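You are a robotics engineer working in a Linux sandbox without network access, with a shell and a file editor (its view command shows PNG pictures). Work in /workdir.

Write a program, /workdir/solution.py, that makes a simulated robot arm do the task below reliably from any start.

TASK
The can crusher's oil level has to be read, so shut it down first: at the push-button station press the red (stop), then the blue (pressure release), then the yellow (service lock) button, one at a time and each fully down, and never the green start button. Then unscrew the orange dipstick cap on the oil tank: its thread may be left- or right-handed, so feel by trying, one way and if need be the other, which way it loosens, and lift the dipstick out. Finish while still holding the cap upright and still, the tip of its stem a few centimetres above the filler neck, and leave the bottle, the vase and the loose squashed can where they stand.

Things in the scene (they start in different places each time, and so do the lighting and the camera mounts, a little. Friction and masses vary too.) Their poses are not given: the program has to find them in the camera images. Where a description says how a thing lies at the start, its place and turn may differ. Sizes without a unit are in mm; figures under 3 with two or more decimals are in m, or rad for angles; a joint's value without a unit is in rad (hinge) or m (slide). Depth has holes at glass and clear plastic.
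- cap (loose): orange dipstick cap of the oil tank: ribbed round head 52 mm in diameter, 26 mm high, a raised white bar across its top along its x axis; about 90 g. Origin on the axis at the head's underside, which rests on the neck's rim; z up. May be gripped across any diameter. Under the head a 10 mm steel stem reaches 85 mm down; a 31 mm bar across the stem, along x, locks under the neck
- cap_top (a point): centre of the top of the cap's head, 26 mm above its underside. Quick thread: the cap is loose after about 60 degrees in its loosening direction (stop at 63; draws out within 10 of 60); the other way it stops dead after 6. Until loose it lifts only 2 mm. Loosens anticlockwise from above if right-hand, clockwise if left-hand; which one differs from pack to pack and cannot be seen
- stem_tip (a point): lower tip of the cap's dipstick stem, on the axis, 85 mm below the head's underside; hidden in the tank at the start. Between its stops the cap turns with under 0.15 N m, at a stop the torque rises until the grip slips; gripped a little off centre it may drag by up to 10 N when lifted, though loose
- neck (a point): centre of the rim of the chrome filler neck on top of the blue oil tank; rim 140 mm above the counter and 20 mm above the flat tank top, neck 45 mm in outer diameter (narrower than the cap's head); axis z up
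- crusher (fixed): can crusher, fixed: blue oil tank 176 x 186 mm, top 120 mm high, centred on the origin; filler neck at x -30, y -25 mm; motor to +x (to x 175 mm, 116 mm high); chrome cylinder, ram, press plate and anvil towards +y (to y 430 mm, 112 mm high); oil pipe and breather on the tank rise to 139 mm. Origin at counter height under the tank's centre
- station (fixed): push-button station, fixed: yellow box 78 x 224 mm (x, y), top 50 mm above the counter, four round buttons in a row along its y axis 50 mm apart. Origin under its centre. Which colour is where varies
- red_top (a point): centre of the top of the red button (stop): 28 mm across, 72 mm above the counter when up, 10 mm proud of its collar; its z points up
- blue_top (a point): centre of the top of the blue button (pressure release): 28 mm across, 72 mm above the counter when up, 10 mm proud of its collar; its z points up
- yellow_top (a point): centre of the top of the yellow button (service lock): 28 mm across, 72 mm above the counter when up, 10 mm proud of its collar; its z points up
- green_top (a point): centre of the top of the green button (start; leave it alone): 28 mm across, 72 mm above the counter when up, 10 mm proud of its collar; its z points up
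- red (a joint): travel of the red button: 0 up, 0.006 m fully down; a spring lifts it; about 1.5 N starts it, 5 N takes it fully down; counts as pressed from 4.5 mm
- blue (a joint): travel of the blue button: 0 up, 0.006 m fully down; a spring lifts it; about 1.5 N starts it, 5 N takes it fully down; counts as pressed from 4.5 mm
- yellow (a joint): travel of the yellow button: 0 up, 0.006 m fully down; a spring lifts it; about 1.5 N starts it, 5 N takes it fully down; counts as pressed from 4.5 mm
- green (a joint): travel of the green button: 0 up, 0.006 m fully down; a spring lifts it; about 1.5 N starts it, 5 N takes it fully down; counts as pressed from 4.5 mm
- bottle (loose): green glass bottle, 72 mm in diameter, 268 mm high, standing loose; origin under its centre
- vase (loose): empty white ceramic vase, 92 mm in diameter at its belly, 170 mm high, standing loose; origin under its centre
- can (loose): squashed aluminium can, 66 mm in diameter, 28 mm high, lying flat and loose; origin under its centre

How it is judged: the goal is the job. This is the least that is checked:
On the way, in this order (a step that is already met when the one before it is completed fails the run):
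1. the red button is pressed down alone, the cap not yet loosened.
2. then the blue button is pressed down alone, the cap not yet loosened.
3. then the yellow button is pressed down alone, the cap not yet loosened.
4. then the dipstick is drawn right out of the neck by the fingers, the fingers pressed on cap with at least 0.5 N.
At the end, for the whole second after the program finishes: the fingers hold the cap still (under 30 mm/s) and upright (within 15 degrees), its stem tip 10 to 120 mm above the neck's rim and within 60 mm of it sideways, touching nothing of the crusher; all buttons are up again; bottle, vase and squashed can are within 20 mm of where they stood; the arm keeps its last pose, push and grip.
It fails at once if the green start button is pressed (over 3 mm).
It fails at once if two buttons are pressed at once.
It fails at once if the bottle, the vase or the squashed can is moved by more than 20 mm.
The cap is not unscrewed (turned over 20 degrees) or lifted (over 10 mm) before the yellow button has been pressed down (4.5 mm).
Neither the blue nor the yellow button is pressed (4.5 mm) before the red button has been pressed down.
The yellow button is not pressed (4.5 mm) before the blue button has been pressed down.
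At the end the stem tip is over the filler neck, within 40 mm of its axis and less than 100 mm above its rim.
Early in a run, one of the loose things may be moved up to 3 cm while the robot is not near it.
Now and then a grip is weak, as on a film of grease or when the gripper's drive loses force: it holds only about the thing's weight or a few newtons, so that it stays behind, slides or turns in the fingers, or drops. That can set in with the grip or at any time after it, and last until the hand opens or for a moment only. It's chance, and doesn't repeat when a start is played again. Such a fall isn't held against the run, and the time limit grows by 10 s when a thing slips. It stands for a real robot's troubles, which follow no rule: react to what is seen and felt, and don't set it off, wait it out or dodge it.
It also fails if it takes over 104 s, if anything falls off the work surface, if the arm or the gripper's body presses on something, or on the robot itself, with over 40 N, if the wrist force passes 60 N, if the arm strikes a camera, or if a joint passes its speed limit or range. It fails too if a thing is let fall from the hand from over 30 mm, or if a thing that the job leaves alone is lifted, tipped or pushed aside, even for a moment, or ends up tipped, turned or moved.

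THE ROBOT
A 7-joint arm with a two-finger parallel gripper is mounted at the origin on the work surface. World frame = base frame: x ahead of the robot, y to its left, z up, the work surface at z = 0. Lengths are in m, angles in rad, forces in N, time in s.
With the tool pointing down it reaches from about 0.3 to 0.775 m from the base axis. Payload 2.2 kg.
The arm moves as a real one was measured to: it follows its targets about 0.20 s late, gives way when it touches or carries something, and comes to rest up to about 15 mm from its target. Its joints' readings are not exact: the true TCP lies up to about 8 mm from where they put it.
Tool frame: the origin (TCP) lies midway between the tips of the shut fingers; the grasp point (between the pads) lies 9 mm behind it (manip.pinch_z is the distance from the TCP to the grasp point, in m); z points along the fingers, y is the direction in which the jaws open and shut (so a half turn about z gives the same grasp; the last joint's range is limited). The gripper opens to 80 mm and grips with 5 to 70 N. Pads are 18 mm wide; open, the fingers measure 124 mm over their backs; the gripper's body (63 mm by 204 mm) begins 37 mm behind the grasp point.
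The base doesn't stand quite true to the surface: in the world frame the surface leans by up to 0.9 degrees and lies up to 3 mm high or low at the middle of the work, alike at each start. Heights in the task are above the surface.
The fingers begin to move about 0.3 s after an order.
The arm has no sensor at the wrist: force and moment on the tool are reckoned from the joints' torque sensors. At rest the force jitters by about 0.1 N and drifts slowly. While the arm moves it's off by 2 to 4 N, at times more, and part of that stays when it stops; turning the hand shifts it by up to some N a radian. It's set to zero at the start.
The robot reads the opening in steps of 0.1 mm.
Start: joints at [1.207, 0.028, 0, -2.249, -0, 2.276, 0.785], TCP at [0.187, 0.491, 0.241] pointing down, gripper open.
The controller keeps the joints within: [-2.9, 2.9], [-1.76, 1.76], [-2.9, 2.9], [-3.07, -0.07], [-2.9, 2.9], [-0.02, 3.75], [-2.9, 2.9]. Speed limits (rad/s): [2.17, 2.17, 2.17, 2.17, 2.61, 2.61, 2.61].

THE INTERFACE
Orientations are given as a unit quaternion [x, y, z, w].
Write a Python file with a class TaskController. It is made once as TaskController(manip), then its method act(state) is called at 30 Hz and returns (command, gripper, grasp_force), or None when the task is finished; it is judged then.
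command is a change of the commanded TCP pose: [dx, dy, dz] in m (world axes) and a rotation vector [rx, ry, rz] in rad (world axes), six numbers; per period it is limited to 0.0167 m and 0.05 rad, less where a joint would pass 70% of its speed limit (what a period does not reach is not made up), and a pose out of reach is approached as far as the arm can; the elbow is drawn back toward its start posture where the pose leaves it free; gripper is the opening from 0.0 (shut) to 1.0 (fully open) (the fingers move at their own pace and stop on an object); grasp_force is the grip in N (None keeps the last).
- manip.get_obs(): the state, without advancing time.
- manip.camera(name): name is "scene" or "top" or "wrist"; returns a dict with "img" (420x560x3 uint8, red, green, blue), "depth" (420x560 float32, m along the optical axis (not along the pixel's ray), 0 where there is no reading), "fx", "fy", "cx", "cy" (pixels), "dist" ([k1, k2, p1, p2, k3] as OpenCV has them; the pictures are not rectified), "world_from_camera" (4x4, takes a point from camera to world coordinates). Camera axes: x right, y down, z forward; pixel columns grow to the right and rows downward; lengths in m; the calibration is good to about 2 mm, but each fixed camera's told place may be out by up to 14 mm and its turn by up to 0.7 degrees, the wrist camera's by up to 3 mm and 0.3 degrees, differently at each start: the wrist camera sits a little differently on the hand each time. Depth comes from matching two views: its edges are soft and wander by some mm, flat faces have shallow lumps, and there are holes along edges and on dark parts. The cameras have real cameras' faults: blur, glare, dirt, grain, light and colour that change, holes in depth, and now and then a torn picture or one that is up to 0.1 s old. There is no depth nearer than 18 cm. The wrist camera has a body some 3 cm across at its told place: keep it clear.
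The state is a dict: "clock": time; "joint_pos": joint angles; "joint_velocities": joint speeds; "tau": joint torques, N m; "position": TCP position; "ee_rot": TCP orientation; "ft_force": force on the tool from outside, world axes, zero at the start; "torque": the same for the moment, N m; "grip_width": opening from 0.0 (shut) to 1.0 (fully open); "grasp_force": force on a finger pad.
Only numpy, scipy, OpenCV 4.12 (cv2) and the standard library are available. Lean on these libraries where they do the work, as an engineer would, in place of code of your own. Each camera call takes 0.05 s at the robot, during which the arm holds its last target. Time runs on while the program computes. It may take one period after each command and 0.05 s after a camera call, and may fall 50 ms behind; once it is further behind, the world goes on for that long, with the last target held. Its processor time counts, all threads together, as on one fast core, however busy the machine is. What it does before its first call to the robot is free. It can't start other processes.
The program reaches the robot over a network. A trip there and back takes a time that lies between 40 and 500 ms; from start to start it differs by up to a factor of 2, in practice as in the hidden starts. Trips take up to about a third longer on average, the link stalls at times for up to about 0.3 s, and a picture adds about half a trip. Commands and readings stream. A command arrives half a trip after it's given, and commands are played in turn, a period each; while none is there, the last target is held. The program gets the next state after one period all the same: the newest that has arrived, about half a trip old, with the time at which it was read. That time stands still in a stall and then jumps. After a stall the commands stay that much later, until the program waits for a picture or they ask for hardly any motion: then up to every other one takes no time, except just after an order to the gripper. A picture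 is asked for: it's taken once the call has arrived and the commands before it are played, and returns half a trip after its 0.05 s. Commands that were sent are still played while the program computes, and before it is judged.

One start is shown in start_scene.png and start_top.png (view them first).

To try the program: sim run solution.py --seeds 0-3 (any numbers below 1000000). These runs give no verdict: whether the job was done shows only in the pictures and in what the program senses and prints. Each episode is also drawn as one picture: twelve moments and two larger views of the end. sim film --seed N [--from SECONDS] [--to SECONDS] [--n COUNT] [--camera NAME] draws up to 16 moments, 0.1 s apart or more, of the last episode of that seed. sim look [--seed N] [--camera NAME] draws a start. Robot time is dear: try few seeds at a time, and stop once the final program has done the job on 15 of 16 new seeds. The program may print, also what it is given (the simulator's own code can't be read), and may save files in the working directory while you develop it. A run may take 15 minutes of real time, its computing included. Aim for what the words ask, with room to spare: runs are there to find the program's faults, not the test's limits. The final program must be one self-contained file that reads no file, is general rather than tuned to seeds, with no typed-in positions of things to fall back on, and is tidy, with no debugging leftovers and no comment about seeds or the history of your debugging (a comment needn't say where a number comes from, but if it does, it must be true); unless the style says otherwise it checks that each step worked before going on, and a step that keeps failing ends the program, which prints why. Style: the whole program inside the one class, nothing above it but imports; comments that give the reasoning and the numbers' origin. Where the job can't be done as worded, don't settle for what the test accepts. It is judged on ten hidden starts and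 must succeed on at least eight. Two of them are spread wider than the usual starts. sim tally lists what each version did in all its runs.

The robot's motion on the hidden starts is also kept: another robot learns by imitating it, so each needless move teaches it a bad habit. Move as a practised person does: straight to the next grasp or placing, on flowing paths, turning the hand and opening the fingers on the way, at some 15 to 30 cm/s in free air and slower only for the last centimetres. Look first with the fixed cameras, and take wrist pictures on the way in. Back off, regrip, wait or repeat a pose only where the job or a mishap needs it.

View /workdir/start_scene.png

View /workdir/start_top.png

```bash
cd /workdir; ls -la; sim --help; sim run --help; sim look --help; sim film --help; nproc; python3 -c "import matplotlib; print(1)"
```

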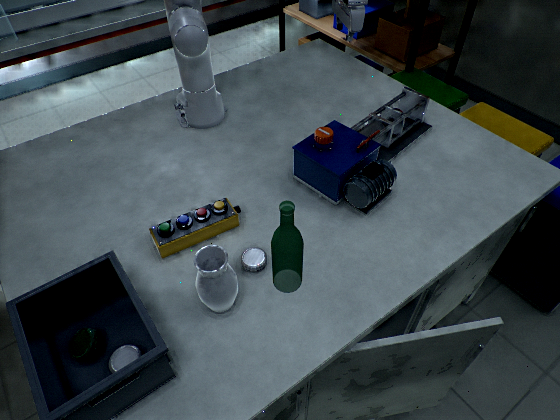

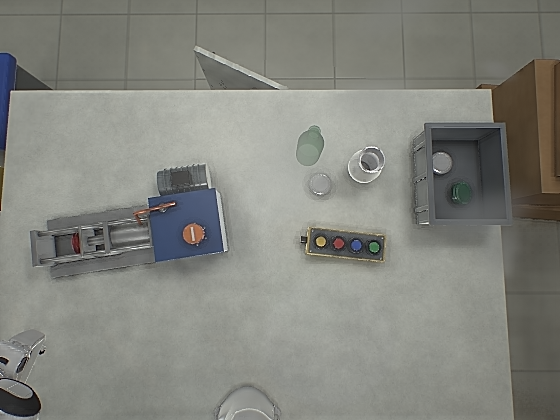

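```text
total 628
drwxr-xr-x  3 agent agent   4096 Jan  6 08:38 .
drwxr-xr-x 23 root  root    4096 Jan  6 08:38 ..
drwxr-xr-x  2 agent agent   4096 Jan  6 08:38 pics
-rw-r--r--  1 agent agent 358678 Jan  1  1970 start_scene.png
-rw-r--r--  1 agent agent 267276 Jan  1  1970 start_top.png
usage: sim [-h] {run,look,film,tally} ...

positional arguments:
  {run,look,film,tally}

options:
  -h, --help            show this help message and exit
usage: sim run [-h] [--seeds SEEDS] [--film] program

positional arguments:
  program

options:
  -h, --help     show this help message and exit
  --seeds SEEDS
  --film
usage: sim look [-h] [--seed SEED] [--camera CAMERA]

options:
  -h, --help       show this help message and exit
  --seed SEED
  --camera CAMERA
usage: sim film [-h] [--seed SEED] [--from START] [--to STOP] [--n N]
                [--camera CAMERA]

options:
  -h, --help       show this help message and exit
  --seed SEED
  --from START
  --to STOP
  --n N
  --camera CAMERA
4
Traceback (most recent call last):
  File "<string>", line 1, in <module>
    import matplotlib; print(1)
    ^^^^^^^^^^^^^^^^^
ModuleNotFoundError: No module named 'matplotlib'
```

```bash
cd /workdir; mkdir -p data; cat > grab.py <<'E'
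import numpy as np, pickle, time
class TaskController:
    def __init__(s, manip):
        s.m=manip
        print([a for a in dir(manip) if not a.startswith('_')], manip.pinch_z)
    def act(s, st):
        d={'st':st}
        for n in ('top','scene','wrist'):
            d[n]=s.m.camera(n); print(n, s.m.get_obs()['clock'])
        pickle.dump(d,open('/workdir/data/g_%d.pkl'%(time.time()*1000),'wb'))
        print(st)
        for n in ('top','scene','wrist'): print({k:v for k,v in d[n].items() if k not in('img','depth')})
        return None
E
time sim run grab.py --seeds 0-7 > grab.log; head -80 grab.log; ls data pics; sim look --seed 1; sim tally
```

```text
seed 0: ran (2.16 s)
  peaks (forces smoothed over 0.04 s; joint_speed as a share of its limit): {'wrist_N': 0.03, 'joint_speed': 0.0}
  printed:
    ['MotionError', 'camera', 'get_obs', 'pinch_z'] 0.0088
    top 0.2
    scene 0.5
    wrist 0.7833
    {'clock': 0.0, 'joint_pos': array([ 1.20689838e+00,  2.84519039e-02,  1.02825293e-04, -2.24893366e+00,
           -2.51596990e-07,  2.27619563e+00,  7.85403204e-01]), 'joint_velocities': array([-2.09080173e-03, -6.94508125e-04, -1.68412722e-03,  4.10019463e-05,
            1.04923368e-03,  2.97694910e-03,  1.81942360e-04]), 'tau': array([ 1.46333618e-02, -2.89831807e+01,  4.63931851e-02,  2.10963819e+01,
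            4.82104960e-01,  2.30998884e+00,  2.26933773e-02]), 'position': array([0.18674341, 0.49047309, 0.24065903]), 'ee_rot': array([ 8.23355550e-01,  5.67525581e-01, -4.90641564e-04,  3.36535553e-04]), 'ft_force': array([0., 0., 0.]), 'torque': array([-0.00170309, -0.00110162, -0.00256172]), 'grasp_force': 0.0, 'grip_width': 1.000136645962733}
    {'fx': 430.6225, 'fy': 430.6225, 'cx': 276.805, 'cy': 189.98749999999998, 'dist': array([0., 0., 0., 0., 0.]), 'world_from_camera': array([[-0.0129761 , -0.98850022,  0.15066167,  0.45069865],
           [-0.99982685,  0.01081704, -0.01514125, -0.09607356],
           [ 0.01333742, -0.15083206, -0.98846943,  1.2885208 ],
           [ 0.        ,  0.        ,  0.        ,  1.        ]])}
    {'fx': 403.15333333333336, 'fy': 403.27583333333337, 'cx': 281.72249999999997, 'cy': 209.98416666666665, 'dist': array([0., 0., 0., 0., 0.]), 'world_from_camera': array([[ 0.6023628 ,  0.58878621, -0.5389711 ,  1.16137229],
           [ 0.798188  , -0.45056865,  0.39985474, -0.50725012],
           [-0.00741452, -0.67105789, -0.74136788,  0.87833261],
           [ 0.        ,  0.        ,  0.        ,  1.        ]])}
    {'fx': 341.15375, 'fy': 340.78625, 'cx': 281.90625, 'cy': 209.00125, 'dist': array([-5.504e-02,  6.295e-02, -9.800e-04,  9.000e-05, -2.065e-02]), 'world_from_camera': array([[ 9.34644959e-01, -3.30908458e-01, -1.30147581e-01,
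             2.17902574e-01],
           [-3.55582256e-01, -8.69537867e-01, -3.42731903e-01,
             5.64981315e-01],
           [ 2.44635789e-04,  3.66610816e-01, -9.30374360e-01,
             3.31782760e-01],
           [ 0.00000000e+00,  0.00000000e+00,  0.00000000e+00,
             1.00000000e+00]])}
seed 1: ran (2.06 s)
  peaks (forces smoothed over 0.04 s; joint_speed as a share of its limit): {'wrist_N': 0.03, 'joint_speed': 0.0}
  printed:
    ['MotionError', 'camera', 'get_obs', 'pinch_z'] 0.0088
    top 0.1833
    scene 0.4417
    wrist 0.6917
    {'clock': 0.0, 'joint_pos': array([ 1.20690027e+00,  2.84536289e-02,  1.00200301e-04, -2.24893553e+00,
            2.80121060e-07,  2.27620061e+00,  7.85399483e-01]), 'joint_velocities': array([-1.78541371e-03,  8.10680942e-05,  2.30025258e-03,  1.84766247e-03,
            1.31138082e-03,  1.39174688e-03,  7.80253148e-04]), 'tau': array([ 1.51685524e-02, -2.89791984e+01,  4.83076346e-02,  2.11011224e+01,
            4.85652366e-01,  2.31151833e+00,  2.26310248e-02]), 'position': array([0.18674379, 0.49047313, 0.24065775]), 'ee_rot': array([ 8.23354803e-01,  5.67526665e-01, -4.90167838e-04,  3.36006936e-04]), 'ft_force': array([0., 0., 0.]), 'torque': array([ 0.00252793, -0.00578379,  0.00171119]), 'grasp_force': 0.0, 'grip_width': 1.000136645962733}
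    {'fx': 430.6225, 'fy': 430.6225, 'cx': 276.805, 'cy': 189.98749999999998, 'dist': array([0., 0., 0., 0., 0.]), 'world_from_camera': array([[-0.01966176, -0.98697397,  0.15967402,  0.42334996],
           [-0.99980264,  0.01895496, -0.00594856, -0.08230156],
           [ 0.00284446, -0.15975947, -0.98715187,  1.30315696],
           [ 0.        ,  0.        ,  0.        ,  1.        ]])}
    {'fx': 403.15333333333336, 'fy': 403.27583333333337, 'cx': 281.72249999999997, 'cy': 209.98416666666665, 'dist': array([0., 0., 0., 0., 0.]), 'world_from_camera': array([[ 6.21220581e-01,  5.63515282e-01, -5.44550748e-01,
             1.16746526e+00],
           [ 7.83635086e-01, -4.47626809e-01,  4.30750846e-01,
            -5.26889251e-01],
           [-1.02082941e-03, -6.94320363e-01, -7.19665333e-01,
             8.32511595e-01],
           [ 0.00000000e+00,  0.00000000e+00,  0.00000000e+00,
             1.00000000e+00]])}
    {'fx': 341.15375, 'fy': 340.78625, 'cx': 281.90625, 'cy': 209.00125, 'dist': array([-5.504e-02,  6.295e-02, -9.800e-04,  9.000e-05, -2.065e-02]), 'world_from_camera': array([[ 9.34644936e-01, -3.30908516e-01, -1.30147598e-01,
             2.17900338e-01],
           [-3.55582315e-01, -8.69537834e-01, -3.42731926e-01,
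             5.64982545e-01],
           [ 2.44652536e-04,  3.66610843e-01, -9.30374349e-01,
             3.31783698e-01],
           [ 0.00000000e+00,  0.00000000e+00,  0.00000000e+00,
             1.00000000e+00]])}
seed 2: ran (1.82 s)
  peaks (forces smoothed over 0.04 s; joint_speed as a share of its limit): {'wrist_N': 0.03, 'joint_speed': 0.0}
  printed:
    ['MotionError', 'camera', 'get_obs', 'pinch_z'] 0.0088
    top 0.125
    scene 0.3083
    wrist 0.475
    {'clock': 0.0, 'joint_pos': array([ 1.20690280e+00,  2.84536933e-02,  1.01410901e-04, -2.24893384e+00,
           -1.76774318e-06,  2.27620212e+00,  7.85400738e-01]), 'joint_velocities': array([ 0.00129942,  0.00091431,  0.00129697, -0.0014815 ,  0.00105358,
            0.00032616,  0.0001347 ]), 'tau': array([ 1.45615191e-02, -2.89828537e+01,  4.23557327e-02,  2.10963384e+01,
            4.83195960e-01,  2.31025912e+00,  1.83858615e-02]), 'position': array([0.18674252, 0.4904747 , 0.24065858]), 'ee_rot': array([ 8.23353720e-01,  5.67528238e-01, -4.88440368e-04,  3.35743433e-04]), 'ft_force': array([0., 0., 0.]), 'torque': array([ 0.00063665,  0.00332145, -0.00180899]), 'grasp_force': 0.0, 'grip_width': 1.000136645962733}
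    {'fx': 430.6225, 'fy': 430.6225, 'cx': 276.805, 'cy': 189.98749999999998, 'dist': array([0., 0., 0., 0., 0.]), 'world_from_camera': array([[ 0.01324925, -0.98724036,  0.158685  ,  0.44184216],
           [-0.99924466, -0.01887066, -0.03397069, -0.0689991 ],
           [ 0.03653173, -0.15811505, -0.98674468,  1.31717772],
           [ 0.        ,  0.        ,  0.        ,  1.        ]])}
    {'fx': 403.15333333333336, 'fy': 403.27583333333337, 'cx': 281.72249999999997, 'cy': 209.98416666666665, 'dist': array([0., 0., 0., 0., 0.]), 'world_from_camera': array([[ 0.59339686,  0.58865536, -0.54896725,  1.1780388 ],
           [ 0.80460142, -0.45268767,  0.38430513, -0.49491992],
           [-0.02228743, -0.66974528, -0.74225638,  0.85595884],
           [ 0.        ,  0.        ,  0.        ,  1.        ]])}
    {'fx': 341.15375, 'fy': 340.78625, 'cx': 281.90625, 'cy': 209.00125, 'dist': array([-5.504e-02,  6.295e-02, -9.800e-04,  9.000e-05, -2.065e-02]), 'world_from_camera': array([[ 9.34644859e-01, -3.30908707e-01, -1.30147666e-01,
             2.17893290e-01],
           [-3.55582519e-01, -8.69537788e-01, -3.42731831e-01,
data:
g_1799224811039.pkl
g_1799224811240.pkl
g_1799224811318.pkl
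g_1799224811566.pkl
g_1799224822747.pkl
g_1799224822785.pkl
g_1799224823135.pkl
g_1799224823218.pkl

pics:
picture: /workdir/pics/look_1.png
version 1, grab.py: 8 runs, on seeds 0-7; peak wrist force 0 N, highest fall 0 mm, largest shift of a thing to be left alone 0 mm
The program as it stands hasn't run.

real	0m24.991s
user	0m0.053s
sys	0m0.033s
```

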